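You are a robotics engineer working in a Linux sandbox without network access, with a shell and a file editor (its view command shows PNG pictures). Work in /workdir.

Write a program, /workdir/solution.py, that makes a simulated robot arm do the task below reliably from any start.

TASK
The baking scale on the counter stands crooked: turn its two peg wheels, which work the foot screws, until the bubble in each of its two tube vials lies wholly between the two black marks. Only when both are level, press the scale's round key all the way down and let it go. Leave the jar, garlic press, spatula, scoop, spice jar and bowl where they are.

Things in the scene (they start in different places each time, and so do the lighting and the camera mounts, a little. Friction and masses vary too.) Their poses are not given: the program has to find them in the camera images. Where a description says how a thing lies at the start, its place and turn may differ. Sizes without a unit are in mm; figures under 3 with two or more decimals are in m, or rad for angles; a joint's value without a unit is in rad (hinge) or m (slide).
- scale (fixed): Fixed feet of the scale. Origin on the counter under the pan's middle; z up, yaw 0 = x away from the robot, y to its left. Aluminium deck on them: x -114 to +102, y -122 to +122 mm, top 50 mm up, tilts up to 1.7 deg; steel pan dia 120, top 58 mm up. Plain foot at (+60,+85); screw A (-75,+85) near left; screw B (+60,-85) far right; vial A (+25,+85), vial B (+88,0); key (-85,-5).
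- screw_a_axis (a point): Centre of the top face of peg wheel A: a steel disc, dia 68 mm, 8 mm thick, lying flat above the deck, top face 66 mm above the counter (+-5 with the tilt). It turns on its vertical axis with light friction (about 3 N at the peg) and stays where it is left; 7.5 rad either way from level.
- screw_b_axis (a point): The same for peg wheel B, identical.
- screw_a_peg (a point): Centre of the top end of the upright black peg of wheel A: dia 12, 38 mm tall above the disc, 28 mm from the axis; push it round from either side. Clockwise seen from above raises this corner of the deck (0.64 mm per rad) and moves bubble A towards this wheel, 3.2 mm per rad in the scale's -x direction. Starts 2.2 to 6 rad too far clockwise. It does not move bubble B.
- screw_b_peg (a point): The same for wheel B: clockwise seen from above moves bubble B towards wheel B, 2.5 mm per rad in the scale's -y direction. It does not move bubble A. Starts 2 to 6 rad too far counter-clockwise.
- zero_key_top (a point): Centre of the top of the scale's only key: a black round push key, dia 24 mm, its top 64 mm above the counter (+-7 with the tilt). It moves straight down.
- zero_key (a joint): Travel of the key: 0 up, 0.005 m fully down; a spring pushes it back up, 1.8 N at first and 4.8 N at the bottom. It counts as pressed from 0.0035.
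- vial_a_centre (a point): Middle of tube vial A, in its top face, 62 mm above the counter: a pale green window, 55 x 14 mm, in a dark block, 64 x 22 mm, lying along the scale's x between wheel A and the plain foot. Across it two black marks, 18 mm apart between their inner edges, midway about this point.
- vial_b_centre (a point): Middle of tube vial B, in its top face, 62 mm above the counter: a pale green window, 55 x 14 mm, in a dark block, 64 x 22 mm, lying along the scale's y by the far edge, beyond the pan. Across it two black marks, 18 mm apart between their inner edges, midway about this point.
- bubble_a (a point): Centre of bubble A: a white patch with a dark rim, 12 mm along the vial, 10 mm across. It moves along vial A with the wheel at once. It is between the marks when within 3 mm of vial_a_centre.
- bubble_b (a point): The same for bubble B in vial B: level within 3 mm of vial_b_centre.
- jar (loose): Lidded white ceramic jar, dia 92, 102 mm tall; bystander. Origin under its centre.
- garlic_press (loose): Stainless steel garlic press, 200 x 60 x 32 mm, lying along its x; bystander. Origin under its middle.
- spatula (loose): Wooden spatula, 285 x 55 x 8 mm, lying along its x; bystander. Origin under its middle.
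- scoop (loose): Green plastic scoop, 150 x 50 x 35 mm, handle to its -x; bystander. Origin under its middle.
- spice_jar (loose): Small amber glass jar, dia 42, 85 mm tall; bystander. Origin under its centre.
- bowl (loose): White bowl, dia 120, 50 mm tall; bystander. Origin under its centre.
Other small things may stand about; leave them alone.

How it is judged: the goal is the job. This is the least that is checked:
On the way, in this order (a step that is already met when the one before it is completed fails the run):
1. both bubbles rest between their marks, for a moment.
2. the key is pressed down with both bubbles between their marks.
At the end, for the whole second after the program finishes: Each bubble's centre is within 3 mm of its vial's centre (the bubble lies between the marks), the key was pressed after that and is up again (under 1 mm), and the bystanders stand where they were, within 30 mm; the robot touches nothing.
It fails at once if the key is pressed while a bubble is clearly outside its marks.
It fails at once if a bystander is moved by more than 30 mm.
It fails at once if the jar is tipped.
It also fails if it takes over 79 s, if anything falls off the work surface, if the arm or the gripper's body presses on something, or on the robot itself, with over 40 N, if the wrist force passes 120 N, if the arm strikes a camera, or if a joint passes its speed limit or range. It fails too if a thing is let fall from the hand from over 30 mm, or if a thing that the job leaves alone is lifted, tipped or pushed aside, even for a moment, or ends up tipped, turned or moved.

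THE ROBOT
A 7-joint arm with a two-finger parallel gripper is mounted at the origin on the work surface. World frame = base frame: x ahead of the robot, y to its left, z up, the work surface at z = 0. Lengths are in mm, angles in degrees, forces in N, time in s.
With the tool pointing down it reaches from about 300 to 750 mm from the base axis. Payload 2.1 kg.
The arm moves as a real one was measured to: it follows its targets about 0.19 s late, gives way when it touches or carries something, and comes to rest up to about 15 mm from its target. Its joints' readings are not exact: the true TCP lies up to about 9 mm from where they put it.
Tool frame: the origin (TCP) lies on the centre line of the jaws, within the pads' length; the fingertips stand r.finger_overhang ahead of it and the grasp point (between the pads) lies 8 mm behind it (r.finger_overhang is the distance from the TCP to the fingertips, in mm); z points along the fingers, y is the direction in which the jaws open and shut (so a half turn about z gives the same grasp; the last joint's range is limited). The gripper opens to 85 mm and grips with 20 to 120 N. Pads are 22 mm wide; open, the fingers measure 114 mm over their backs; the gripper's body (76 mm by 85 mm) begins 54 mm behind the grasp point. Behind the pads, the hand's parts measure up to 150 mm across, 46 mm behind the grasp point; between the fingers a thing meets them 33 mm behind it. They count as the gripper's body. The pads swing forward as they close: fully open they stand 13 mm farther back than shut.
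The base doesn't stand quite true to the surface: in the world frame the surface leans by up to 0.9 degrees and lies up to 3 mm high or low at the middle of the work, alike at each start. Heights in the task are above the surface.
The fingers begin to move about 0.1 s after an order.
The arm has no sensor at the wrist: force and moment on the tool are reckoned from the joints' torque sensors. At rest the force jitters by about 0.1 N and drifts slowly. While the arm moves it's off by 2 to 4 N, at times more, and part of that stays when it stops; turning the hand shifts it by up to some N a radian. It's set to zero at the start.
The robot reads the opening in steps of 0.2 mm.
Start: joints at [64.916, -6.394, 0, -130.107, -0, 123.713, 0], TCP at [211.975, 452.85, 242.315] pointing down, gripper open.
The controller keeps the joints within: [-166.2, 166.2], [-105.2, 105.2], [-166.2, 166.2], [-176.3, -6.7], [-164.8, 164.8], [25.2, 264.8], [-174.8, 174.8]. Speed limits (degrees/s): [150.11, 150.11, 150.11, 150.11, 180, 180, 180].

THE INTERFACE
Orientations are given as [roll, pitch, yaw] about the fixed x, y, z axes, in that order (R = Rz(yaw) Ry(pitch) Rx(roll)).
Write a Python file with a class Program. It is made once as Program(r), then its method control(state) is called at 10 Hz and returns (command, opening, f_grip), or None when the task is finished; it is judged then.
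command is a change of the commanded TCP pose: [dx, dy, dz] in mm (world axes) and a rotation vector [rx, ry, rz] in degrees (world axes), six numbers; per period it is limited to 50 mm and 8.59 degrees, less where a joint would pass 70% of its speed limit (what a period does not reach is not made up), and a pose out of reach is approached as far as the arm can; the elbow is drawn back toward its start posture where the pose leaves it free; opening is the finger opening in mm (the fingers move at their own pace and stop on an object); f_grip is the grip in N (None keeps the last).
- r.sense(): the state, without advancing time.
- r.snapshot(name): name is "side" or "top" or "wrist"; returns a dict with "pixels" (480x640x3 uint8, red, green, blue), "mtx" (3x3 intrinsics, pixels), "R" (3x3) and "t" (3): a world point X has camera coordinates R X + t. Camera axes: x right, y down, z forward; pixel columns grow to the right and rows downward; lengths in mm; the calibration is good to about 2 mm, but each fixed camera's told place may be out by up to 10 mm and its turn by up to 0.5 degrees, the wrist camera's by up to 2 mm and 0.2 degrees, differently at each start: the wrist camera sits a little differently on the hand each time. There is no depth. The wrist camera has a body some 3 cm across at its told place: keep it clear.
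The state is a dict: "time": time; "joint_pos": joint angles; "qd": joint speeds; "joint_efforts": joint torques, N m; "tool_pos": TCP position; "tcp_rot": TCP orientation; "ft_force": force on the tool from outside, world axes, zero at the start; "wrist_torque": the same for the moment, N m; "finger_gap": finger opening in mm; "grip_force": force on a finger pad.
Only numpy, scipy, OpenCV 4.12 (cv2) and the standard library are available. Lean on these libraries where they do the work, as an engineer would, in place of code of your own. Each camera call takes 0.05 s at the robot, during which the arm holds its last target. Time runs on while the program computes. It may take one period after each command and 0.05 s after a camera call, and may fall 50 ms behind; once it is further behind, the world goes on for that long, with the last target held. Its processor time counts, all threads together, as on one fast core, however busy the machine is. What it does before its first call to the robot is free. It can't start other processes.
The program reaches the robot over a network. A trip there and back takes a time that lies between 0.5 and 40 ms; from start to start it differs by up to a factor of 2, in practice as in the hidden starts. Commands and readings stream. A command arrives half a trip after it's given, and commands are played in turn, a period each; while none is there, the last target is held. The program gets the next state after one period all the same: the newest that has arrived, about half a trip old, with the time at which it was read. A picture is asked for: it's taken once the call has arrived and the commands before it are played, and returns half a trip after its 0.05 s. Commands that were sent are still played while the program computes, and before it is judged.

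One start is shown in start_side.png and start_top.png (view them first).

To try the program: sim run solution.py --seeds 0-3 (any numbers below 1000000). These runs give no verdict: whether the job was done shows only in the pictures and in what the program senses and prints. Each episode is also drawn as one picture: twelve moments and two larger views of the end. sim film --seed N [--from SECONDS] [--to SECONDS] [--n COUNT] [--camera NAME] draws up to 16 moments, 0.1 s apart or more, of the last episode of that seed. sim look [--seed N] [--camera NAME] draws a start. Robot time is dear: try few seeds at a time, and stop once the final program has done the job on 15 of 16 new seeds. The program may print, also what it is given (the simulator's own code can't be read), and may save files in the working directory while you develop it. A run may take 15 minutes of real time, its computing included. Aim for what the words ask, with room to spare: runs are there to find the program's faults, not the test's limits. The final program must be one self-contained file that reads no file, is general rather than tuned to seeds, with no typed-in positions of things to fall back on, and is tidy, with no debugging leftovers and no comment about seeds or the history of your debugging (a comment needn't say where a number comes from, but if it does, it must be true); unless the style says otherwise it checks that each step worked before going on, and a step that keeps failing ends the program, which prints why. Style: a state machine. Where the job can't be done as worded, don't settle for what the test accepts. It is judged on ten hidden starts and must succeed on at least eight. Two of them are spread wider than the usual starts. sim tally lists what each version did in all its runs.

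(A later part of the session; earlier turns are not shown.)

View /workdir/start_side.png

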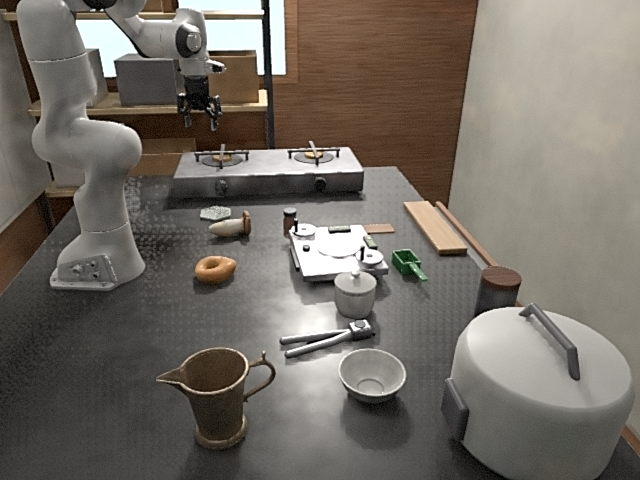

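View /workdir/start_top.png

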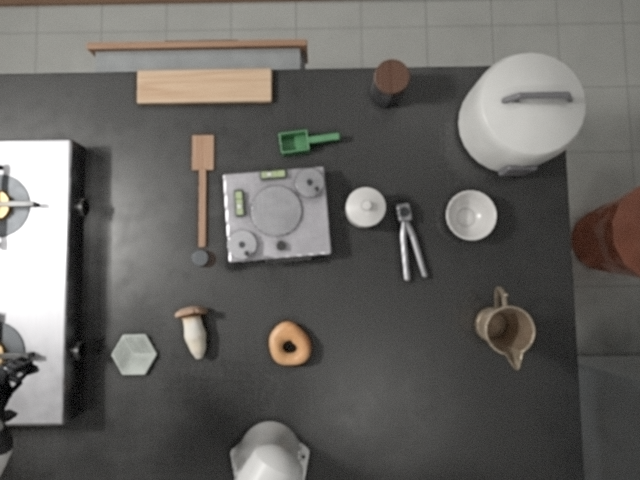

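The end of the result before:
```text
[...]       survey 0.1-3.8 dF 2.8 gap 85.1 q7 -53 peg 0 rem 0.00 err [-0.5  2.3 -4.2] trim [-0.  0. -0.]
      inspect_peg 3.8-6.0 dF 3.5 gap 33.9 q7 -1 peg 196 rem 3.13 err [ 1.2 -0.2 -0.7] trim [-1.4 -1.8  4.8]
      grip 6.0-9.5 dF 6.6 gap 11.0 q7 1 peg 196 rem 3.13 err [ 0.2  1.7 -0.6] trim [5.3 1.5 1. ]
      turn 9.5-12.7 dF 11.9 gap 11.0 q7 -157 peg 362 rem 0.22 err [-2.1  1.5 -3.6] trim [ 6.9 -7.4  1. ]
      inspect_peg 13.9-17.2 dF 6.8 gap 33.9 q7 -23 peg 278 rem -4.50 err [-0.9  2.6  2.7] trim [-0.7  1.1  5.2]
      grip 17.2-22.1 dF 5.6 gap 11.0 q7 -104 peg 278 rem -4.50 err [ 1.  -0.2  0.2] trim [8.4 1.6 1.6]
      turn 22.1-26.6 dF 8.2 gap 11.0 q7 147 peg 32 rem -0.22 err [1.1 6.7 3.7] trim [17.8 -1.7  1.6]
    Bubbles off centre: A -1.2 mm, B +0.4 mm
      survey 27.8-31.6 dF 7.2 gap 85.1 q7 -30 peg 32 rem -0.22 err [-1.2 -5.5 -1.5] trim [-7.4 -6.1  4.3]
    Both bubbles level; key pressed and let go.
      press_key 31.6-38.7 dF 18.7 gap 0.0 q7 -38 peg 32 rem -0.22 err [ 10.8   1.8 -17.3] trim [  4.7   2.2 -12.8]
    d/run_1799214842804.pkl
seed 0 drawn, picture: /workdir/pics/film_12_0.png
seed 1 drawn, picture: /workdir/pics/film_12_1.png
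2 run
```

View /workdir/pics/film_12_0.png

```bash
cd /workdir; cat > l.py <<'E'
import pickle,sys,numpy as np
np.set_printoptions(precision=1,suppress=True,linewidth=200)
log,sh=pickle.load(open(sys.argv[1],'rb')); t0,t1=map(float,sys.argv[2:4]); n=int(sys.argv[4]) if len(sys.argv)>4 else 1
for c,st,g,tr,h in log[::n]:
    if t0<=st['time']<=t1: print(c,'%.1f'%st['time'],'pos',st['tool_pos'],'err',st['tool_pos']-g,'trim',tr,'F',st['ft_force'],'gap %.1f'%st['finger_gap'],'r %.1f'%np.hypot(*(st['tool_pos']-h)[:2]), st['tcp_rot'])
print(sh[-1][5])
E
python3 l.py d/run_1799214844098.pkl 7.4 17; python3 l.py d/run_1799214844098.pkl 20 26 2;  python3 l.py d/run_1799214844098.pkl 32 40
```

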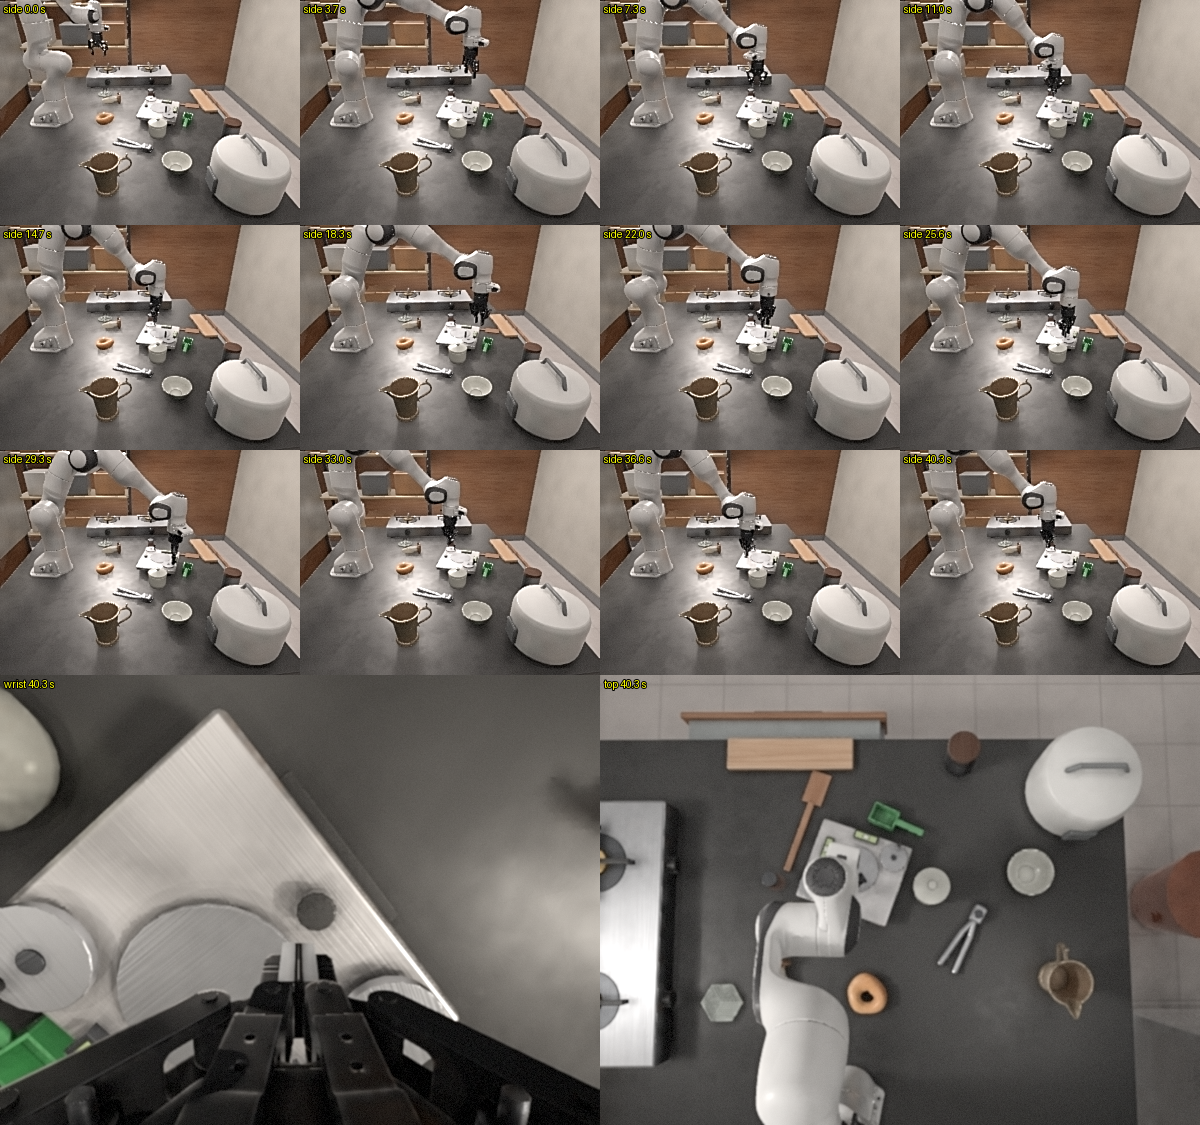

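```text
grip 7.4 pos [569.2  90.2 143. ] err [ 4.2 -3.2  3.6] trim [-3.7  1.1  6.4] F [-1.7 -9.5 -0.5] gap 33.9 r 30.2 [ 178.9   -1.2 -108.9]
grip 7.5 pos [566.5  91.4 141.7] err [ 1.8 -2.2  2.5] trim [-3.4  1.3  6.2] F [-1.2 -8.  -0.1] gap 33.9 r 28.4 [ 179.1   -1.4 -116.5]
grip 7.6 pos [564.5  92.6 140.6] err [-0.2 -1.   1.4] trim [-3.   1.4  6.1] F [-1.5 -8.1 -0.5] gap 33.9 r 27.3 [ 179.2   -1.5 -122.2]
grip 7.7 pos [563.4  93.  139.8] err [-1.3 -0.5  0.6] trim [-2.7  1.5  6. ] F [-2.  -8.  -0.7] gap 33.9 r 26.6 [ 179.3   -1.5 -125.9]
grip 7.8 pos [563.   92.9 139.5] err [-1.6 -0.6  0.3] trim [-2.3  1.6  5.9] F [-2.1 -8.3 -0.2] gap 33.9 r 26.3 [ 179.3   -1.6 -127.7]
grip 7.9 pos [563.   92.9 139.4] err [-1.6 -0.6  1. ] trim [-2.   1.7  5.9] F [-1.8 -7.8  0. ] gap 33.9 r 26.3 [ 179.4   -1.6 -128.4]
grip 8.0 pos [563.1  93.  139.4] err [-1.6 -0.6  3.4] trim [-1.6  1.8  5.8] F [-2.2 -8.3  0.2] gap 33.9 r 26.4 [ 179.4   -1.5 -128.8]
grip 8.1 pos [563.2  93.3 139.4] err [-1.5 -0.2  7.4] trim [-1.3  1.9  5.8] F [-2.  -8.1  0.1] gap 33.9 r 26.6 [ 179.4   -1.5 -128.9]
grip 8.2 pos [563.1  94.  139.2] err [-1.5  0.5 12.8] trim [-0.9  1.8  5.6] F [-2.5 -8.2  0.4] gap 33.9 r 27.1 [ 179.4   -1.4 -129. ]
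grip 8.3 pos [562.8  94.5 138.1] err [-1.9  0.9 18.2] trim [-0.5  1.6  5.2] F [-3.  -8.4  1.1] gap 33.9 r 27.1 [ 179.4   -1.3 -129. ]
grip 8.4 pos [562.   94.5 136. ] err [-2.7  1.  22.5] trim [0.1 1.4 4.3] F [-3.7 -8.4  0.9] gap 33.9 r 26.5 [ 179.4   -1.2 -129.1]
grip 8.5 pos [561.1  94.3 132.3] err [-3.6  0.7 25.2] trim [0.9 1.2 3. ] F [-2.9 -8.5  0.7] gap 33.9 r 25.6 [ 179.4   -1.1 -129.1]
grip 8.6 pos [560.6  93.8 126.7] err [-4.1  0.3 25.2] trim [1.7 1.2 1.5] F [-3.3 -9.   0.1] gap 33.9 r 25.0 [ 179.4   -1.1 -129.1]
grip 8.7 pos [560.7  93.4 119.4] err [-4.  -0.2 22. ] trim [2.6 1.2 0.2] F [-2.9 -8.4  0.4] gap 33.9 r 24.8 [ 179.4   -1.1 -129.2]
grip 8.8 pos [561.2  93.  111.4] err [-3.5 -0.5 16.4] trim [ 3.4  1.3 -0.8] F [-3.7 -7.4  0. ] gap 33.9 r 24.9 [ 179.5   -1.2 -129.2]
grip 8.9 pos [561.7  92.8 103.7] err [-2.9 -0.7  9.5] trim [ 4.   1.5 -1.3] F [-3.3 -8.5  0.4] gap 33.9 r 25.2 [ 179.5   -1.2 -129.2]
grip 9.0 pos [562.   92.7  97.3] err [-2.7 -0.9  3.1] trim [ 4.6  1.7 -1.2] F [-4.3 -8.8 -0.3] gap 33.9 r 25.4 [ 179.5   -1.3 -129.2]
grip 9.1 pos [562.1  92.7  93.1] err [-2.6 -0.8 -1.1] trim [ 5.2  1.8 -0.8] F [-3.7 -8.8 -0.2] gap 33.9 r 25.5 [ 179.4   -1.3 -129.2]
grip 9.2 pos [562.1  93.   91.4] err [-2.5 -0.6 -2.9] trim [ 5.8  2.  -0.2] F [-3.4 -8.5  0.4] gap 33.9 r 25.6 [ 179.4   -1.3 -129.2]
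grip 9.3 pos [562.3  93.3  91.2] err [-2.4 -0.2 -3. ] trim [6.3 2.  0.5] F [-3.3 -8.3  0.9] gap 33.9 r 25.9 [ 179.3   -1.2 -129.2]
grip 9.4 pos [562.6  93.6  91.4] err [-2.1  0.1 -2.8] trim [6.7 2.  1.1] F [-3.3 -8.6  0.1] gap 33.9 r 26.4 [ 179.3   -1.1 -129.2]
grip 9.5 pos [563.2  94.   91.9] err [-1.5  0.4 -2.4] trim [7.1 1.9 1.6] F [-3.1 -8.8 -0.5] gap 33.9 r 27.1 [ 179.3   -1.  -129.2]
grip 9.6 pos [563.9  94.3  92.4] err [-0.7  0.8 -1.8] trim [7.2 1.7 2. ] F [-3.5 -8.9 -0.3] gap 33.9 r 27.9 [ 179.3   -0.9 -129.2]
grip 9.7 pos [564.6  94.5  92.9] err [-0.   1.  -1.3] trim [7.2 1.7 2. ] F [-3.7 -9.5 -0.5] gap 33.9 r 28.6 [ 179.3   -0.8 -129.2]
grip 9.8 pos [565.2  94.7  93.3] err [ 0.5  1.2 -0.9] trim [7.2 1.7 2. ] F [-3.3 -9.4 -0.1] gap 33.9 r 29.1 [ 179.3   -0.7 -129.3]
grip 9.9 pos [565.5  94.8  93.5] err [ 0.8  1.3 -0.7] trim [7.2 1.7 2. ] F [-3.4 -9.5  0.4] gap 21.9 r 29.4 [ 179.2   -0.6 -129.3]
grip 10.0 pos [565.5  95.4  93.5] err [ 0.8  1.9 -0.7] trim [7.2 1.7 2. ] F [-10.  -11.4   6. ] gap 11.0 r 29.7 [ 179.2   -0.6 -129.3]
grip 10.1 pos [565.5  95.3  93.5] err [ 0.8  1.8 -0.7] trim [7.2 1.7 2. ] F [-9.5 -9.9  5.1] gap 11.0 r 29.7 [ 179.2   -0.6 -129.3]
grip 10.2 pos [565.5  95.3  93.5] err [ 0.8  1.8 -0.7] trim [7.2 1.7 2. ] F [ -9.3 -10.    5.1] gap 11.0 r 29.7 [ 179.1   -0.6 -129.3]
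turn 10.3 pos [565.5  95.3  93.5] err [ 1.1  1.4 -0.7] trim [7.4 1.6 2. ] F [ -9.2 -10.1   5. ] gap 11.0 r 29.7 [ 179.1   -0.5 -129.3]
turn 10.4 pos [565.5  95.3  93.5] err [ 1.9  0.4 -0.7] trim [7.5 1.4 2. ] F [ -9.1 -10.1   5.1] gap 11.0 r 29.7 [ 179.1   -0.6 -129.3]
turn 10.5 pos [565.4  95.3  93.5] err [ 3.4 -1.3 -0.7] trim [7.6 1.3 2. ] F [-8.9 -9.9  4.7] gap 11.0 r 29.7 [ 179.2   -0.6 -129.2]
turn 10.6 pos [565.4  95.5  93.5] err [ 5.6 -3.3 -0.7] trim [7.7 1.2 2. ] F [ -8.2 -10.4   5. ] gap 11.0 r 29.7 [ 179.3   -0.7 -128.4]
turn 10.7 pos [565.   96.2  93.5] err [ 8.2 -4.7 -0.7] trim [7.7 1.2 2. ] F [ -9.9 -10.5   7.1] gap 11.0 r 29.9 [ 179.3   -0.7 -125.9]
turn 10.8 pos [563.7  97.9  93.4] err [10.  -4.6 -0.8] trim [7.7 1.2 2. ] F [ -9.1 -10.8   6.3] gap 11.0 r 30.0 [ 179.1   -0.8 -121.6]
turn 10.9 pos [561.6 100.1  93.4] err [11.2 -3.7 -0.8] trim [7.6 1.3 2. ] F [ -7.4 -10.    4. ] gap 11.0 r 30.2 [ 179.    -0.7 -115.7]
turn 11.0 pos [559.  102.4  93.4] err [12.  -2.3 -0.8] trim [7.4 1.4 2. ] F [ -6.7 -10.5   4.3] gap 11.0 r 30.4 [ 178.8   -0.6 -109. ]
turn 11.1 pos [555.9 104.4  93.4] err [12.6 -0.6 -0.8] trim [7.2 1.5 2. ] F [ -6.5 -10.4   3.5] gap 11.0 r 30.7 [ 178.6   -0.5 -102. ]
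turn 11.2 pos [552.6 106.1  93.4] err [12.8  1.2 -0.9] trim [6.9 1.6 2. ] F [-5.5 -9.6  2.8] gap 11.0 r 30.9 [178.4  -0.3 -94.8]
turn 11.3 pos [549.  107.5  93.4] err [12.8  3.  -0.9] trim [6.6 1.6 2. ] F [-3.3 -9.5  2.9] gap 11.0 r 31.2 [178.2  -0.1 -87.5]
turn 11.4 pos [545.3 108.4  93.4] err [12.5  4.8 -0.9] trim [6.3 1.7 2. ] F [-2.9 -8.9  2.6] gap 11.0 r 31.4 [178.    0.1 -80.2]
turn 11.5 pos [541.5 108.8  93.4] err [12.   6.6 -0.9] trim [5.9 1.7 2. ] F [-2.5 -8.   3.4] gap 11.0 r 31.7 [178.    0.4 -73. ]
turn 11.6 pos [537.7 108.7  93.4] err [11.2  8.4 -0.8] trim [5.5 1.6 2. ] F [-2.7 -7.3  3.6] gap 11.0 r 31.9 [178.    0.7 -65.7]
turn 11.7 pos [533.8 108.2  93.4] err [10.2 10.  -0.8] trim [5.  1.5 2. ] F [-0.7 -6.8  3.3] gap 11.0 r 32.1 [178.2   1.  -58.3]
turn 11.8 pos [530.1 107.1  93.4] err [ 9.  11.5 -0.8] trim [4.5 1.3 2. ] F [-1.6 -5.7  2.8] gap 11.0 r 32.3 [178.3   1.2 -51. ]
turn 11.9 pos [526.5 105.6  93.4] err [ 7.6 12.8 -0.8] trim [4. 1. 2.] F [-0.3 -4.6  3.3] gap 11.0 r 32.5 [178.5   1.5 -43.7]
turn 12.0 pos [523.1 103.6  93.4] err [ 6.1 13.9 -0.8] trim [3.5 0.7 2. ] F [-1.6 -6.1  2.4] gap 11.0 r 32.6 [178.8   1.7 -36.3]
turn 12.1 pos [520.  101.2  93.4] err [ 4.4 14.8 -0.9] trim [3.1 0.2 2. ] F [-0.5 -3.6  3. ] gap 11.0 r 32.7 [179.    1.8 -29. ]
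turn 12.2 pos [517.2  98.4  93.3] err [ 2.6 15.4 -0.9] trim [ 2.6 -0.3  2. ] F [-1.4 -2.9  3. ] gap 11.0 r 32.7 [179.3   1.9 -21.6]
turn 12.3 pos [514.9  95.3  93.3] err [ 0.7 15.8 -0.9] trim [ 2.2 -0.9  2. ] F [-0.6 -1.3  2.9] gap 11.0 r 32.7 [179.6   2.  -14.2]
turn 12.4 pos [512.9  91.9  93.3] err [-1.1 15.9 -0.9] trim [ 1.8 -1.6  2. ] F [-1.8 -1.3  2. ] gap 11.0 r 32.6 [179.9   2.   -6.9]
turn 12.5 pos [511.4  88.2  93.2] err [-3.  15.8 -1. ] trim [ 1.6 -2.4  2. ] F [-1.  -0.3  1.9] gap 11.0 r 32.5 [-179.8    2.     0.5]
turn 12.6 pos [510.5  84.4  93.2] err [-4.8 15.4 -1. ] trim [ 1.4 -3.2  2. ] F [-1.9  0.   2.4] gap 11.0 r 32.4 [-179.5    1.9    7.9]
turn 12.7 pos [510.   80.4  93.1] err [-6.5 14.9 -1.1] trim [ 1.3 -4.1  2. ] F [-1.5  1.2  2. ] gap 11.0 r 32.2 [-179.2    1.8   15.3]
turn 12.8 pos [510.1  76.5  93. ] err [-8.1 14.1 -1.2] trim [ 1.3 -5.   2. ] F [-1.9  1.5  2.4] gap 11.0 r 32.0 [-179.     1.6   22.7]
turn 12.9 pos [510.6  72.6  93. ] err [-9.6 13.1 -1.2] trim [ 1.4 -5.9  2. ] F [-2.1  1.4  0.4] gap 11.0 r 31.7 [-178.8    1.4   30.1]
turn 13.0 pos [511.7  68.8  93. ] err [-10.9  11.9  -1.3] trim [ 1.7 -6.9  2. ] F [ 0.1  2.5 -3.5] gap 11.0 r 31.4 [-178.6    1.1   37.4]
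turn 13.1 pos [513.2  65.3  92.8] err [-12.2  10.8  -1.4] trim [ 2.1 -7.8  2. ] F [-0.7  4.2 -3. ] gap 11.0 r 31.1 [-178.6    0.7   44.8]
turn 13.2 pos [515.   62.1  92.7] err [-13.4   9.5  -1.6] trim [ 2.6 -8.7  2. ] F [ 0.8  4.3 -4. ] gap 11.0 r 30.9 [-178.7    0.3   52.1]
turn 13.3 pos [517.2  59.3  92.5] err [-14.4   8.2  -1.7] trim [ 3.2 -9.6  2. ] F [-0.8  4.9 -3.1] gap 11.0 r 30.5 [-178.9   -0.1   59.4]
turn 13.4 pos [520.   56.7  92.4] err [-15.    6.7  -1.8] trim [  4.  -10.5   2. ] F [-1.9  6.1 -3.2] gap 11.0 r 30.0 [-179.    -0.3   66.7]
turn 13.5 pos [523.   54.5  92.3] err [-15.5   5.2  -1.9] trim [  4.9 -11.2   2. ] F [-2.8  5.8 -2.5] gap 11.0 r 29.5 [-179.2   -0.5   74.1]
turn 13.6 pos [526.3  52.6  92.1] err [-15.8   3.6  -2.1] trim [  5.9 -11.9   2. ] F [-4.   4.5 -3. ] gap 11.0 r 29.1 [-179.4   -0.7   81.4]
turn 13.7 pos [529.8  51.3  92. ] err [-15.8   1.9  -2.2] trim [  6.9 -12.4   2. ] F [-4.7  5.2 -2.1] gap 11.0 r 28.5 [-179.6   -0.8   88.7]
turn 13.8 pos [533.4  50.4  91.9] err [-15.7   0.4  -2.3] trim [  8.  -12.7   2. ] F [-6.9  4.3 -1.3] gap 11.0 r 28.1 [-179.9   -0.9   96.1]
turn 13.9 pos [537.   49.9  91.7] err [-15.5  -1.2  -2.5] trim [  9.1 -12.9   2. ] F [-7.8  3.4 -1.7] gap 11.0 r 27.6 [-180.    -0.9  103.4]
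turn 14.0 pos [540.8  49.9  91.6] err [-15.   -2.8  -2.6] trim [ 10.2 -13.    2. ] F [-7.5  4.2 -2.3] gap 11.0 r 27.2 [180.   -0.9 110.7]
turn 14.1 pos [544.5  50.4  91.5] err [-14.3  -4.2  -2.7] trim [ 11.2 -12.9   2. ] F [-8.7  3.6 -0.9] gap 11.0 r 26.8 [180.   -0.9 118. ]
turn 14.2 pos [548.   51.4  91.4] err [-13.4  -5.6  -2.9] trim [ 12.1 -12.6   2. ] F [-10.    3.   -0.9] gap 11.0 r 26.4 [180.   -1.  125.3]
turn 14.3 pos [551.5  52.8  91.2] err [-12.1  -6.5  -3. ] trim [ 12.9 -12.3   2. ] F [-10.2   2.2  -0.4] gap 11.0 r 26.1 [180.   -1.  132.6]
turn 14.4 pos [554.7  54.6  91.1] err [-10.3  -6.4  -3.1] trim [ 13.6 -11.9   2. ] F [-10.5   1.4  -0.4] gap 11.0 r 25.8 [180.   -1.1 139.9]
turn 14.5 pos [557.5  56.7  91. ] err [-8.2 -5.5 -3.2] trim [ 14.2 -11.5   2. ] F [-11.4   0.8  -0.2] gap 11.0 r 25.6 [179.9  -1.1 146.8]
turn 14.6 pos [559.7  58.7  90.9] err [-6.2 -3.8 -3.3] trim [ 14.7 -11.    2. ] F [-11.7  -0.1  -0.5] gap 11.0 r 25.5 [179.9  -1.2 152.7]
turn 14.7 pos [561.2  60.3  90.8] err [-4.7 -2.3 -3.4] trim [ 15.1 -10.5   2. ] F [-12.7   0.6  -0.1] gap 11.0 r 25.5 [179.8  -1.3 157. ]
turn 14.8 pos [562.1  61.2  90.7] err [-3.9 -1.3 -3.5] trim [ 15.6 -10.    2. ] F [-12.4   0.3   0.4] gap 11.0 r 25.6 [179.8  -1.5 159.7]
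turn 14.9 pos [562.5  61.8  90.7] err [-3.5 -0.7 -3.5] trim [15.9 -9.5  2. ] F [-12.   -0.8  -0.2] gap 11.0 r 25.5 [179.8  -1.5 161.1]
turn 15.0 pos [562.7  62.1  90.7] err [-3.2 -0.4 -3.5] trim [16.2 -9.1  2. ] F [-12.6  -0.7  -0.1] gap 11.0 r 25.5 [179.7  -1.6 161.7]
turn 15.1 pos [562.8  62.3  90.7] err [-3.1 -0.3 -3.5] trim [16.4 -8.8  2. ] F [-13.4  -0.7   0.6] gap 11.0 r 25.6 [179.8  -1.6 162. ]
turn 15.2 pos [563.   62.4  90.7] err [-3.  -0.1 -3.5] trim [16.7 -8.5  2. ] F [-13.8  -1.1   1.4] gap 11.0 r 25.6 [179.9  -1.5 162.2]
release 15.3 pos [563.1  62.5  90.7] err [-2.9 -0.  -3.5] trim [16.7 -8.5  2. ] F [-13.9  -1.3   1.7] gap 11.0 r 25.6 [-179.9   -1.5  162.3]
release 15.4 pos [563.2  62.6  90.7] err [-2.8  0.1 -3.5] trim [16.7 -8.5  2. ] F [-14.7  -1.2   1.7] gap 11.0 r 25.6 [-179.8   -1.5  162.4]
release 15.5 pos [566.5  60.6  92.1] err [ 0.6 -1.9 -2.1] trim [16.7 -8.5  2. ] F [-7.2 -4.1 -0.5] gap 23.0 r 29.5 [-179.7   -1.2  162.5]
release 15.6 pos [572.6  55.8  94.9] err [ 6.7 -6.8  0.7] trim [16.7 -8.5  2. ] F [-4.3 -3.6  0.5] gap 33.9 r 37.3 [-179.7   -0.6  162.4]
release 15.7 pos [576.   52.   96.1] err [ 10.1 -10.5   0.1] trim [14.5 -6.1  1.6] F [-4.7 -2.8  0. ] gap 33.9 r 42.2 [-179.7   -0.3  162.4]
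release 15.8 pos [576.9  50.7  96. ] err [ 11.  -11.8  -5.4] trim [12.  -3.5  1.2] F [-5.8 -3.1 -0.8] gap 33.9 r 43.8 [-179.6   -0.3  162.4]
release 15.9 pos [576.7  51.6  95.6] err [ 10.8 -10.9 -14.8] trim [ 9.7 -1.1  0.9] F [-5.9 -2.7 -0.6] gap 33.9 r 43.0 [-179.5   -0.3  162.4]
release 16.0 pos [576.4  54.6  95.5] err [ 10.4  -7.9 -27.5] trim [7.4 0.6 1. ] F [-5.9 -3.7 -0.3] gap 33.9 r 41.1 [-179.6   -0.3  162.5]
release 16.1 pos [576.6  58.4  96.5] err [ 10.6  -4.1 -35.5] trim [7.4 0.6 1. ] F [-6.3 -3.9 -1. ] gap 33.9 r 39.2 [-179.7   -0.3  162.6]
release 16.2 pos [577.1  61.8 101.4] err [ 11.2  -0.8 -36.1] trim [7.4 0.6 1. ] F [-6.  -3.8 -0.9] gap 33.9 r 38.3 [-179.9   -0.1  162.6]
release 16.3 pos [577.   63.5 110.6] err [ 11.1   1.  -28.6] trim [4.9 0.4 3.7] F [-6.7 -3.7 -0.6] gap 33.9 r 37.5 [-179.9    0.   162.6]
inspect_peg 16.4 pos [577.   63.8 121.4] err [ 10.2   2.9 -17.9] trim [2.5 0.1 6.1] F [-6.  -3.5 -1.5] gap 33.9 r 198.2 [-179.9    0.2  162.6]
inspect_peg 16.5 pos [576.6  63.3 130.4] err [ 7.2  7.2 -9.3] trim [ 0.2 -0.1  7.6] F [-5.4 -4.1 -1. ] gap 33.9 r 197.8 [-179.9    0.3  162.5]
inspect_peg 16.6 pos [576.   62.4 136.6] err [ 2.4 14.4 -3.7] trim [-2.1 -0.   8.2] F [-6.2 -3.3 -0.7] gap 33.9 r 197.0 [-179.9    0.4  162.2]
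inspect_peg 16.7 pos [575.8  59.9 139.9] err [-3.8 23.2 -1.3] trim [-4.   0.2  8.1] F [-6.4 -2.4 -1.6] gap 33.9 r 194.6 [180.    0.3 160.9]
inspect_peg 16.8 pos [576.1  54.2 141.2] err [-10.4  30.3  -1. ] trim [-4.   0.2  8.1] F [-5.8 -2.7 -0.6] gap 33.9 r 188.9 [179.9   0.3 157.2]
inspect_peg 16.9 pos [576.8  45.1 141.2] err [-16.5  34.2  -1.9] trim [-4.   0.2  8.1] F [-5.2 -2.1 -0.8] gap 33.9 r 179.9 [179.9   0.3 151.1]
(array([582.9, -31.3,  -3.1]), np.float64(-0.34004862750954473), [-16.3451695132583, 6.3199894983736264])
grip 20.2 pos [ 671.5 -139.1  154.5] err [23.1 -8.2  4.8] trim [-1.1 -2.5  3. ] F [ 2.1 -1.4  0.4] gap 33.9 r 65.8 [179.9  -0.4  32.7]
grip 20.4 pos [ 661.  -135.5  146.5] err [ 26.3 -11.2  -0.6] trim [-3.6 -2.2  4.5] F [ 2.2 -1.  -0.5] gap 33.9 r 55.0 [-179.2    0.1   48.4]
grip 20.6 pos [ 647.1 -129.7  143.4] err [ 25.9 -12.   -1.1] trim [-6.2 -1.3  6.8] F [ 0.8  0.9 -0. ] gap 33.9 r 40.8 [-178.9   -0.3   65.2]
grip 20.8 pos [ 631.1 -121.6  144.3] err [ 23.5 -10.5   2.5] trim [-7.8 -0.8  7.9] F [-2.   0.4 -0.6] gap 33.9 r 26.1 [-178.9   -0.7   82.4]
grip 21.0 pos [ 614.6 -113.2  144.5] err [17.1 -7.   4.7] trim [-8.2 -1.1  7.5] F [-3.2 -0.6  0.6] gap 33.9 r 18.5 [-179.1   -1.2   99.6]
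grip 21.2 pos [ 599.8 -106.6  142.7] err [ 5.7 -2.1  3.5] trim [-7.6 -1.8  6.7] F [-4.4 -0.7  0.4] gap 33.9 r 24.0 [-179.3   -1.5  115.9]
grip 21.4 pos [ 590.9 -103.9  140.8] err [-3.2  0.6  1.6] trim [-6.  -2.4  6. ] F [-4.1 -1.4  0.6] gap 33.9 r 30.1 [-179.5   -1.6  125.7]
grip 21.6 pos [ 589.1 -103.5  140.1] err [-4.9  1.   0.9] trim [-3.9 -2.8  5.5] F [-4.  -1.  -1.1] gap 33.9 r 31.3 [-179.6   -1.6  128.3]
grip 21.8 pos [ 589.4 -103.6  140.2] err [-4.7  1.   1. ] trim [-1.8 -3.2  5.1] F [-3.8 -0.6 -1.1] gap 33.9 r 31.2 [-179.7   -1.6  128.8]
grip 22.0 pos [ 589.5 -103.7  140.2] err [-4.5  0.8  1. ] trim [ 0.2 -3.6  4.7] F [-4.2 -0.6 -0.6] gap 33.9 r 31.0 [-179.7   -1.5  128.9]
grip 22.2 pos [ 589.5 -105.   140.2] err [-4.6 -0.5  1. ] trim [ 2.2 -3.6  4.2] F [-4.2 -1.  -0.7] gap 33.9 r 29.9 [-179.7   -1.5  129. ]
grip 22.4 pos [ 589.6 -105.6  140.1] err [-4.5 -1.1  0.9] trim [ 4.2 -3.2  3.8] F [-4.5 -0.3 -0.5] gap 33.9 r 29.4 [-179.6   -1.4  129. ]
grip 22.6 pos [ 590.3 -105.3  140.6] err [-3.7 -0.7  1.4] trim [ 5.9 -2.8  3.3] F [-4.7 -1.  -0.6] gap 33.9 r 29.2 [-179.5   -1.2  129.1]
grip 22.8 pos [ 591.5 -105.1  141.5] err [-2.6 -0.5  3.1] trim [ 7.2 -2.6  2.4] F [-4.4 -1.2 -1.1] gap 33.9 r 28.8 [-179.5   -1.   129.2]
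grip 23.0 pos [ 592.3 -105.1  141.5] err [-1.7 -0.5  9.3] trim [ 8.  -2.3  1.3] F [-4.9 -1.2 -0.1] gap 33.9 r 28.4 [-179.4   -0.9  129.2]
grip 23.2 pos [ 592.9 -105.   137.8] err [-1.2 -0.5 17.3] trim [ 8.6 -2.1  0.5] F [-5.7 -1.  -0.4] gap 33.9 r 28.1 [-179.4   -0.9  129.3]
grip 23.4 pos [ 594.2 -105.   128. ] err [ 0.2 -0.4 20. ] trim [ 8.7 -1.9 -0.1] F [-5.4 -1.5  0.4] gap 33.9 r 27.5 [-179.3   -0.9  129.3]
grip 23.6 pos [ 595.6 -104.9  114.3] err [ 1.5 -0.4 18. ] trim [ 8.2 -1.8 -0.3] F [-4.3 -2.7  0.2] gap 33.9 r 27.1 [-179.3   -1.   129.3]
grip 23.8 pos [ 596.5 -104.9  101.1] err [ 2.4 -0.4 11. ] trim [ 7.2 -1.6 -0. ] F [-4.6 -1.4 -0. ] gap 33.9 r 26.7 [-179.3   -1.   129.3]
grip 24.0 pos [ 596.9 -105.    91.7] err [ 2.8 -0.5  2.4] trim [ 6.  -1.4  0.3] F [-4.9 -1.  -0.8] gap 33.9 r 26.4 [-179.3   -1.   129.3]
grip 24.2 pos [ 596.9 -105.3   88.8] err [ 2.9 -0.7 -0.5] trim [ 4.7 -1.1  0.5] F [-4.1 -1.6 -0.3] gap 33.9 r 26.2 [-179.2   -1.   129.3]
grip 24.4 pos [ 597.  -105.4   88.8] err [ 2.9 -0.9 -0.5] trim [ 3.4 -0.7  0.8] F [-3.9 -2.   0.1] gap 33.9 r 26.0 [-179.2   -0.9  129.3]
grip 24.6 pos [ 596.6 -105.4   88.3] err [ 2.6 -0.9 -1. ] trim [ 2.2 -0.4  1.1] F [-4.2 -1.2  0.4] gap 33.9 r 26.2 [-179.1   -0.9  129.4]
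grip 24.8 pos [ 596.  -105.3   87.5] err [ 1.9 -0.7 -1.8] trim [ 1.3 -0.   1.9] F [-5.4 -0.6  0.3] gap 33.9 r 26.5 [-179.    -0.9  129.4]
grip 25.0 pos [ 595.5 -105.2   87. ] err [ 1.5 -0.6 -2.4] trim [0.6 0.3 2.9] F [-5.1 -1.2  0.3] gap 33.9 r 26.8 [-179.    -0.9  129.4]
grip 25.2 pos [ 595.4 -105.    86.8] err [ 1.4 -0.4 -2.5] trim [0.  0.5 4. ] F [-5.  -1.2 -0.1] gap 33.9 r 27.0 [-179.    -0.9  129.4]
grip 25.4 pos [ 595.4 -104.8   86.8] err [ 1.4 -0.3 -2.5] trim [-0.6  0.6  5.1] F [-5.  -1.2 -0.1] gap 33.9 r 27.2 [-179.    -0.9  129.4]
grip 25.6 pos [ 595.5 -104.8   87.1] err [ 1.5 -0.2 -2.2] trim [-0.6  0.6  5.1] F [-4.8 -1.5 -0. ] gap 33.9 r 27.2 [-179.    -0.8  129.4]
grip 25.8 pos [ 595.8 -104.4   87.8] err [ 1.7  0.1 -1.5] trim [-0.6  0.6  5.1] F [-5.6 -2.7  0.8] gap 11.0 r 27.4 [-179.1   -0.8  129.4]
grip 26.0 pos [ 595.7 -104.5   87.8] err [ 1.7  0.  -1.5] trim [-0.6  0.6  5.1] F [-4.8 -1.6  0.7] gap 11.0 r 27.4 [-179.1   -0.8  129.5]
(array([582.9, -31.3,  -3.1]), np.float64(-0.34004862750954473), [-16.3451695132583, 6.3199894983736264])
press_key 32.0 pos [629.  -16.4 238.4] err [11.3  1.7 10. ] trim [-5.1 -1.9  5.5] F [ 2.5 -0.9  0. ] gap 85.1 r 115.6 [-179.7   -1.2   31.5]
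press_key 32.1 pos [628.6 -16.4 238. ] err [22.3  0.6 18.6] trim [-5.5 -2.5  5. ] F [ 2.4 -1.3  0.8] gap 73.9 r 115.5 [-179.7   -1.1   31.5]
press_key 32.2 pos [625.8 -16.3 234.7] err [35.3 -0.8 28.1] trim [-5.5 -2.5  5. ] F [ 2.4 -0.8  0.5] gap 59.8 r 115.1 [-179.5   -0.8   31.5]
press_key 32.3 pos [618.4 -16.1 227.8] err [46.  -2.4 35.7] trim [-5.5 -2.5  5. ] F [ 2.4 -0.2  0.5] gap 44.7 r 114.2 [-179.1   -0.1   31.5]
press_key 32.4 pos [608.4 -15.8 217.7] err [54.2 -3.9 40. ] trim [-5.5 -2.5  5. ] F [ 2.8 -1.   0.1] gap 29.0 r 113.9 [-178.9    0.2   31.5]
press_key 32.5 pos [594.9 -15.3 204.5] err [58.9 -5.1 41.4] trim [-5.5 -2.5  5. ] F [ 3.2 -1.4  0.8] gap 13.0 r 115.0 [-178.8    0.5   31.5]
press_key 32.6 pos [578.2 -14.5 189.6] err [58.1 -5.9 39.2] trim [-5.5 -2.5  5. ] F [ 2.9 -1.3  0.7] gap 0.2 r 118.5 [-178.8    0.6   31.6]
press_key 32.7 pos [559.8 -13.3 174.4] err [51.  -5.8 33.1] trim [-5.5 -2.5  5. ] F [ 2.1 -0.2  0.3] gap 0.0 r 125.3 [-178.8    0.8   31.6]
press_key 32.8 pos [541.  -11.8 160. ] err [39.1 -5.  24. ] trim [-5.5 -2.5  5. ] F [ 1.2 -0.6 -0. ] gap 0.0 r 134.8 [-178.8    0.9   31.8]
press_key 32.9 pos [523.8 -10.4 147.7] err [24.1 -3.7 13.5] trim [-5.5 -2.5  5. ] F [ 1.6 -1.  -0.4] gap 0.0 r 145.1 [-178.8    1.    31.9]
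press_key 33.0 pos [510.2  -9.3 138.8] err [10.5 -2.7  6. ] trim [-5.8 -2.1  5.6] F [ 1.5 -0.2 -1. ] gap 0.0 r 154.1 [-178.9    1.1   32. ]
press_key 33.1 pos [501.3  -8.7 133.9] err [ 1.6 -2.   5. ] trim [-5.7 -1.7  6. ] F [ 2.4 -0.2 -1.4] gap 0.0 r 160.3 [-178.9    1.    32. ]
press_key 33.2 pos [497.   -8.4 132.4] err [-2.7 -1.7 10. ] trim [-5.1 -1.3  6.4] F [ 2.  -1.4 -0.5] gap 0.0 r 163.3 [-179.     1.    32.1]
press_key 33.3 pos [495.8  -8.1 132.2] err [-3.9 -1.5 18.8] trim [-4.2 -1.   6.5] F [ 3.1 -0.6  0. ] gap 0.0 r 164.3 [-179.1    0.8   32.1]
press_key 33.4 pos [495.6  -7.9 130.9] err [-4.1 -1.2 28. ] trim [-3.3 -0.7  6.1] F [ 3.1 -0.9  0.3] gap 0.0 r 164.7 [-179.2    0.7   32.1]
press_key 33.5 pos [494.7  -7.6 128.1] err [-4.9 -0.9 34.3] trim [-3.3 -0.7  6.1] F [ 1.5 -0.4  0.2] gap 0.0 r 165.4 [-179.3    0.5   32.2]
press_key 33.6 pos [494.2  -7.2 122.2] err [-5.5 -0.5 34.9] trim [-3.3 -0.7  6.1] F [ 1.9 -0.4  0.4] gap 0.0 r 166.1 [-179.4    0.3   32.2]
press_key 33.7 pos [493.7  -6.8 113.2] err [-5.9 -0.1 29.8] trim [-2.  -0.7  3.8] F [ 1.7 -0.1 -0.1] gap 0.0 r 166.7 [-179.4    0.2   32.2]
press_key 33.8 pos [493.4  -6.6 103.3] err [-6.3  0.1 21.2] trim [-0.6 -0.7  1.7] F [ 2.1 -1.1  0.9] gap 0.0 r 167.1 [-179.3    0.3   32.2]
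press_key 33.9 pos [493.6  -6.5  94.6] err [-6.1  0.1 12.5] trim [ 0.7 -0.7  0.1] F [ 2.1 -1.3 -0.4] gap 0.0 r 167.0 [-179.3    0.3   32.2]
press_key 34.0 pos [493.8  -6.5  87.8] err [-5.9  0.1  5.6] trim [ 2.  -0.8 -0.8] F [ 2.3 -0.9 -0.1] gap 0.0 r 166.9 [-179.2    0.4   32.2]
press_key 34.1 pos [493.9  -6.5  83.3] err [-5.8  0.1  1.2] trim [ 3.3 -0.8 -1.1] F [ 1.8 -0.4  0.3] gap 0.0 r 166.8 [-179.2    0.4   32.2]
press_key 34.2 pos [494.1  -6.5  81.2] err [-5.6  0.2 -0.9] trim [ 4.5 -0.8 -0.9] F [ 1.7 -0.9  0.1] gap 0.0 r 166.7 [-179.2    0.4   32.2]
press_key 34.3 pos [494.8  -6.5  80.8] err [-4.9  0.2 -1.3] trim [ 5.6 -0.9 -0.6] F [ 2.3 -1.  -0.1] gap 0.0 r 166.2 [-179.2    0.4   32.2]
press_key 34.4 pos [496.1  -6.5  81.3] err [-3.5  0.2 -0.8] trim [ 6.4 -0.9 -0.4] F [ 1.9 -1.5  0. ] gap 0.0 r 165.3 [-179.3    0.3   32.2]
press_key 34.5 pos [497.7  -6.5  82. ] err [-2.   0.1 -0.1] trim [ 6.8 -0.9 -0.4] F [ 1.3 -0.8  0.6] gap 0.0 r 164.2 [-179.3    0.2   32.2]
press_key 34.6 pos [499.1  -6.6  82.4] err [-0.6  0.1  1.8] trim [ 7.  -0.9 -0.4] F [ 1.7 -0.4  0.8] gap 0.0 r 163.3 [-179.4    0.1   32.2]
press_key 34.7 pos [500.   -6.6  82.6] err [0.3 0.  3.5] trim [ 6.9 -0.9 -0.4] F [ 1.6 -0.2  0.9] gap 0.0 r 162.7 [-179.4    0.    32.2]
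press_key 34.8 pos [500.4  -6.7  82.2] err [ 0.7 -0.   4.6] trim [ 6.7 -0.9 -0.4] F [ 1.4 -0.8  0.7] gap 0.0 r 162.4 [-179.4    0.1   32.2]
press_key 34.9 pos [500.2  -6.7  81.3] err [ 0.5 -0.   5.2] trim [ 6.6 -0.9 -0.4] F [ 2.3 -0.7 -0.1] gap 0.0 r 162.5 [-179.4    0.1   32.2]
press_key 35.0 pos [499.8  -6.7  79.9] err [ 0.1 -0.   5.3] trim [ 6.6 -0.9 -0.4] F [ 2.  -0.1  0.1] gap 0.0 r 162.7 [-179.3    0.2   32.2]
press_key 35.1 pos [499.6  -6.7  78.3] err [-0.1 -0.   5.2] trim [ 6.6 -0.9 -0.4] F [ 2.4 -0.6 -0.8] gap 0.0 r 162.8 [-179.3    0.3   32.2]
press_key 35.2 pos [499.6  -6.7  76.8] err [-0.1 -0.   5.1] trim [ 6.6 -0.9 -0.4] F [ 1.9 -0.8  0.1] gap 0.0 r 162.9 [-179.3    0.3   32.2]
press_key 35.3 pos [499.6  -6.7  75.2] err [-0.1 -0.   5.1] trim [ 6.7 -0.9 -0.4] F [ 1.7 -0.9  0.2] gap 0.0 r 162.9 [-179.3    0.3   32.2]
press_key 35.4 pos [499.6  -6.7  73.7] err [-0.1 -0.   5.1] trim [ 6.7 -0.9 -0.4] F [ 1.5 -1.3 -0.4] gap 0.0 r 162.9 [-179.3    0.3   32.2]
press_key 35.5 pos [499.7  -6.7  72.2] err [-0.  -0.   5.1] trim [ 6.7 -0.9 -0.4] F [ 1.5 -1.7  0.2] gap 0.0 r 162.9 [-179.3    0.3   32.2]
press_key 35.6 pos [499.7  -6.7  70.7] err [ 0.  -0.   5.1] trim [ 6.7 -0.9 -0.4] F [ 1.8 -1.1  0.7] gap -0.0 r 162.8 [-179.3    0.3   32.2]
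press_key 35.7 pos [499.7  -6.7  69.8] err [ 0.  -0.   5.7] trim [ 6.7 -0.9 -0.4] F [ 0.9 -1.1  1.7] gap -0.0 r 162.8 [-179.3    0.3   32.2]
press_key 35.8 pos [499.7  -6.7  69.2] err [ 0.  -0.   6.6] trim [ 6.7 -0.9 -0.4] F [-0.  -1.4  2.4] gap -0.0 r 162.8 [-179.3    0.3   32.2]
press_key 35.9 pos [499.7  -6.7  68.6] err [ 0.  -0.   7.5] trim [ 6.7 -0.9 -0.4] F [ 0.  -1.4  3.1] gap -0.0 r 162.8 [-179.3    0.3   32.2]
press_key 36.0 pos [499.7  -6.7  67.8] err [ 0.  -0.   8.2] trim [ 6.7 -0.9 -0.4] F [ 0.4 -1.3  4.3] gap -0.0 r 162.8 [-179.3    0.3   32.2]
press_key 36.1 pos [499.7  -6.7  66.9] err [ 0.  -0.1  8.8] trim [ 6.7 -0.8 -0.4] F [ 0.5 -0.8  4.5] gap -0.0 r 162.8 [-179.3    0.3   32.2]
press_key 36.2 pos [499.7  -6.7  66.1] err [ 0.  -0.1  9.5] trim [ 6.7 -0.8 -0.4] F [ 0.9 -0.7  4.6] gap -0.0 r 162.8 [-179.3    0.3   32.2]
press_key 36.3 pos [499.7  -6.8  65.6] err [ 0.  -0.1 10.5] trim [ 6.7 -0.8 -0.4] F [-1.  -0.4  7.6] gap -0.0 r 162.7 [-179.3    0.3   32.2]
press_key 36.4 pos [499.7  -6.8  65.6] err [ 0.  -0.1 12. ] trim [ 6.7 -0.8 -0.4] F [-1.3 -0.4  7.6] gap -0.0 r 162.7 [-179.3    0.3   32.2]
press_key 36.5 pos [499.7  -6.8  65.6] err [ 0.  -0.1 13.5] trim [ 6.7 -0.8 -0.4] F [-1.3 -0.4  7.7] gap -0.0 r 162.7 [-179.3    0.3   32.2]
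press_key 36.6 pos [499.7  -6.8  65.6] err [ 0.  -0.1 15. ] trim [ 6.7 -0.7 -0.4] F [-1.9 -0.4  8.7] gap -0.0 r 162.7 [-179.3    0.3   32.2]
press_key 36.7 pos [499.7  -6.8  65.5] err [ 0.  -0.1 16.4] trim [ 6.6 -0.7 -0.4] F [-2.4 -0.4  9.6] gap -0.0 r 162.7 [-179.3    0.3   32.2]
press_key 36.8 pos [499.7  -6.8  65.5] err [ 0.  -0.1 17.9] trim [ 6.6 -0.7 -0.4] F [-2.7 -0.5 10.9] gap -0.0 r 162.7 [-179.3    0.3   32.2]
press_key 36.9 pos [499.7  -6.8  65.4] err [ 0.  -0.1 19.3] trim [ 6.6 -0.6 -0.4] F [-3.  -0.4 12. ] gap -0.0 r 162.7 [-179.3    0.3   32.2]
press_key 37.0 pos [499.7  -6.8  65.4] err [ 0.  -0.1 20.8] trim [ 6.6 -0.6 -0.4] F [-3.5 -0.5 12.8] gap -0.0 r 162.7 [-179.3    0.3   32.2]
press_key 37.1 pos [499.7  -6.8  65.3] err [ 0.  -0.1 20.7] trim [ 6.6 -0.6 -0.4] F [-3.9 -0.6 14.2] gap -0.0 r 162.7 [-179.3    0.3   32.2]
press_key 37.2 pos [499.7  -6.8  65.3] err [ 0.  -0.2 20.7] trim [ 6.6 -0.6 -0.4] F [-4.4 -0.7 15.1] gap -0.0 r 162.7 [-179.3    0.3   32.2]
press_key 37.3 pos [499.7  -6.8  65.3] err [ 0.  -0.2 20.7] trim [ 6.6 -0.6 -0.4] F [-4.3 -0.8 15.2] gap -0.0 r 162.7 [-179.3    0.3   32.2]
press_key 37.4 pos [499.7  -6.8  65.3] err [ 0.  -0.2 20.7] trim [ 6.6 -0.6 -0.4] F [-4.3 -0.8 15.2] gap -0.0 r 162.7 [-179.3    0.3   32.2]
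press_key 37.5 pos [499.7  -6.8  65.3] err [ 0.  -0.1 18.8] trim [ 6.6 -0.6 -4.9] F [-4.2 -0.8 15.2] gap -0.0 r 162.7 [-179.3    0.3   32.2]
press_key 37.6 pos [499.7  -6.8  65.3] err [ 0.  -0.2 13.2] trim [ 6.6 -0.5 -9.5] F [-4.3 -0.9 15.3] gap -0.0 r 162.7 [-179.3    0.3   32.2]
press_key 37.7 pos [499.7  -6.8  65.2] err [ 0.  -0.2  3.8] trim [  6.6  -0.5 -14. ] F [-5.3 -1.  17.4] gap -0.0 r 162.7 [-179.3    0.3   32.2]
press_key 37.8 pos [499.7  -6.8  65.2] err [ 0.  -0.2 -9.3] trim [  6.6  -0.5 -18.1] F [-5.2 -1.  17.4] gap -0.0 r 162.7 [-179.3    0.3   32.2]
press_key 37.9 pos [499.7  -6.8  65.2] err [  0.1  -0.2 -24.2] trim [  6.6  -0.5 -18.1] F [-5.3 -1.  17.2] gap -0.0 r 162.7 [-179.3    0.3   32.2]
press_key 38.0 pos [499.9  -6.8  65.5] err [  0.2  -0.1 -38.8] trim [  6.6  -0.5 -18.1] F [-5.2 -0.9 12. ] gap -0.0 r 162.6 [-179.4    0.3   32.2]
press_key 38.1 pos [500.3  -6.7  66.1] err [  0.6  -0.1 -51.2] trim [  6.6  -0.5 -18.1] F [-1.4 -1.8  3.3] gap -0.0 r 162.4 [-179.4    0.3   32.2]
press_key 38.2 pos [502.1  -6.7  69.2] err [  2.4  -0.  -57.5] trim [  6.6  -0.5 -18.1] F [ 0.7 -2.1  1.2] gap -0.0 r 161.3 [-179.6    0.    32.2]
press_key 38.3 pos [505.7  -6.7  77.1] err [  6.   -0.  -55.2] trim [  6.6  -0.5 -18.1] F [ 2.2 -0.4 -1. ] gap 0.0 r 158.9 [-179.8   -0.3   32.2]
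press_key 38.4 pos [508.9  -6.7  88. ] err [  9.3  -0.1 -46.1] trim [  4.5  -0.5 -11.7] F [ 2.3 -1.5 -1.1] gap 0.0 r 156.9 [-180.    -0.6   32.2]
press_key 38.5 pos [510.6  -6.8  98.9] err [ 10.9  -0.1 -35.2] trim [  4.5  -0.5 -11.7] F [ 2.7 -0.5 -0.7] gap 0.0 r 155.8 [179.9  -0.7  32.3]
press_key 38.6 pos [510.3  -6.9 107.9] err [ 10.7  -0.2 -26.2] trim [  4.5  -0.5 -11.7] F [ 1.8  0.2 -1.4] gap 0.0 r 155.9 [179.8  -0.8  32.3]
press_key 38.7 pos [510.   -6.9 114.7] err [ 10.3  -0.2 -19.4] trim [  4.5  -0.5 -11.7] F [ 2.6 -0.7 -0.4] gap 0.0 r 156.1 [179.8  -0.8  32.3]
press_key 38.8 pos [509.9  -6.9 117.9] err [ 10.2  -0.2 -16.2] trim [  4.5  -0.5 -11.7] F [ 1.7 -1.4 -0.7] gap 0.0 r 156.2 [179.7  -0.9  32.3]
press_key 38.9 pos [509.7  -6.9 118.3] err [ 10.   -0.2 -15.8] trim [  4.5  -0.5 -11.7] F [ 2.5 -0.7 -1.6] gap 0.0 r 156.3 [179.7  -0.8  32.3]
(array([582.9, -31.3,  -3.1]), np.float64(-0.34004862750954473), [-16.3451695132583, 6.3199894983736264])
```

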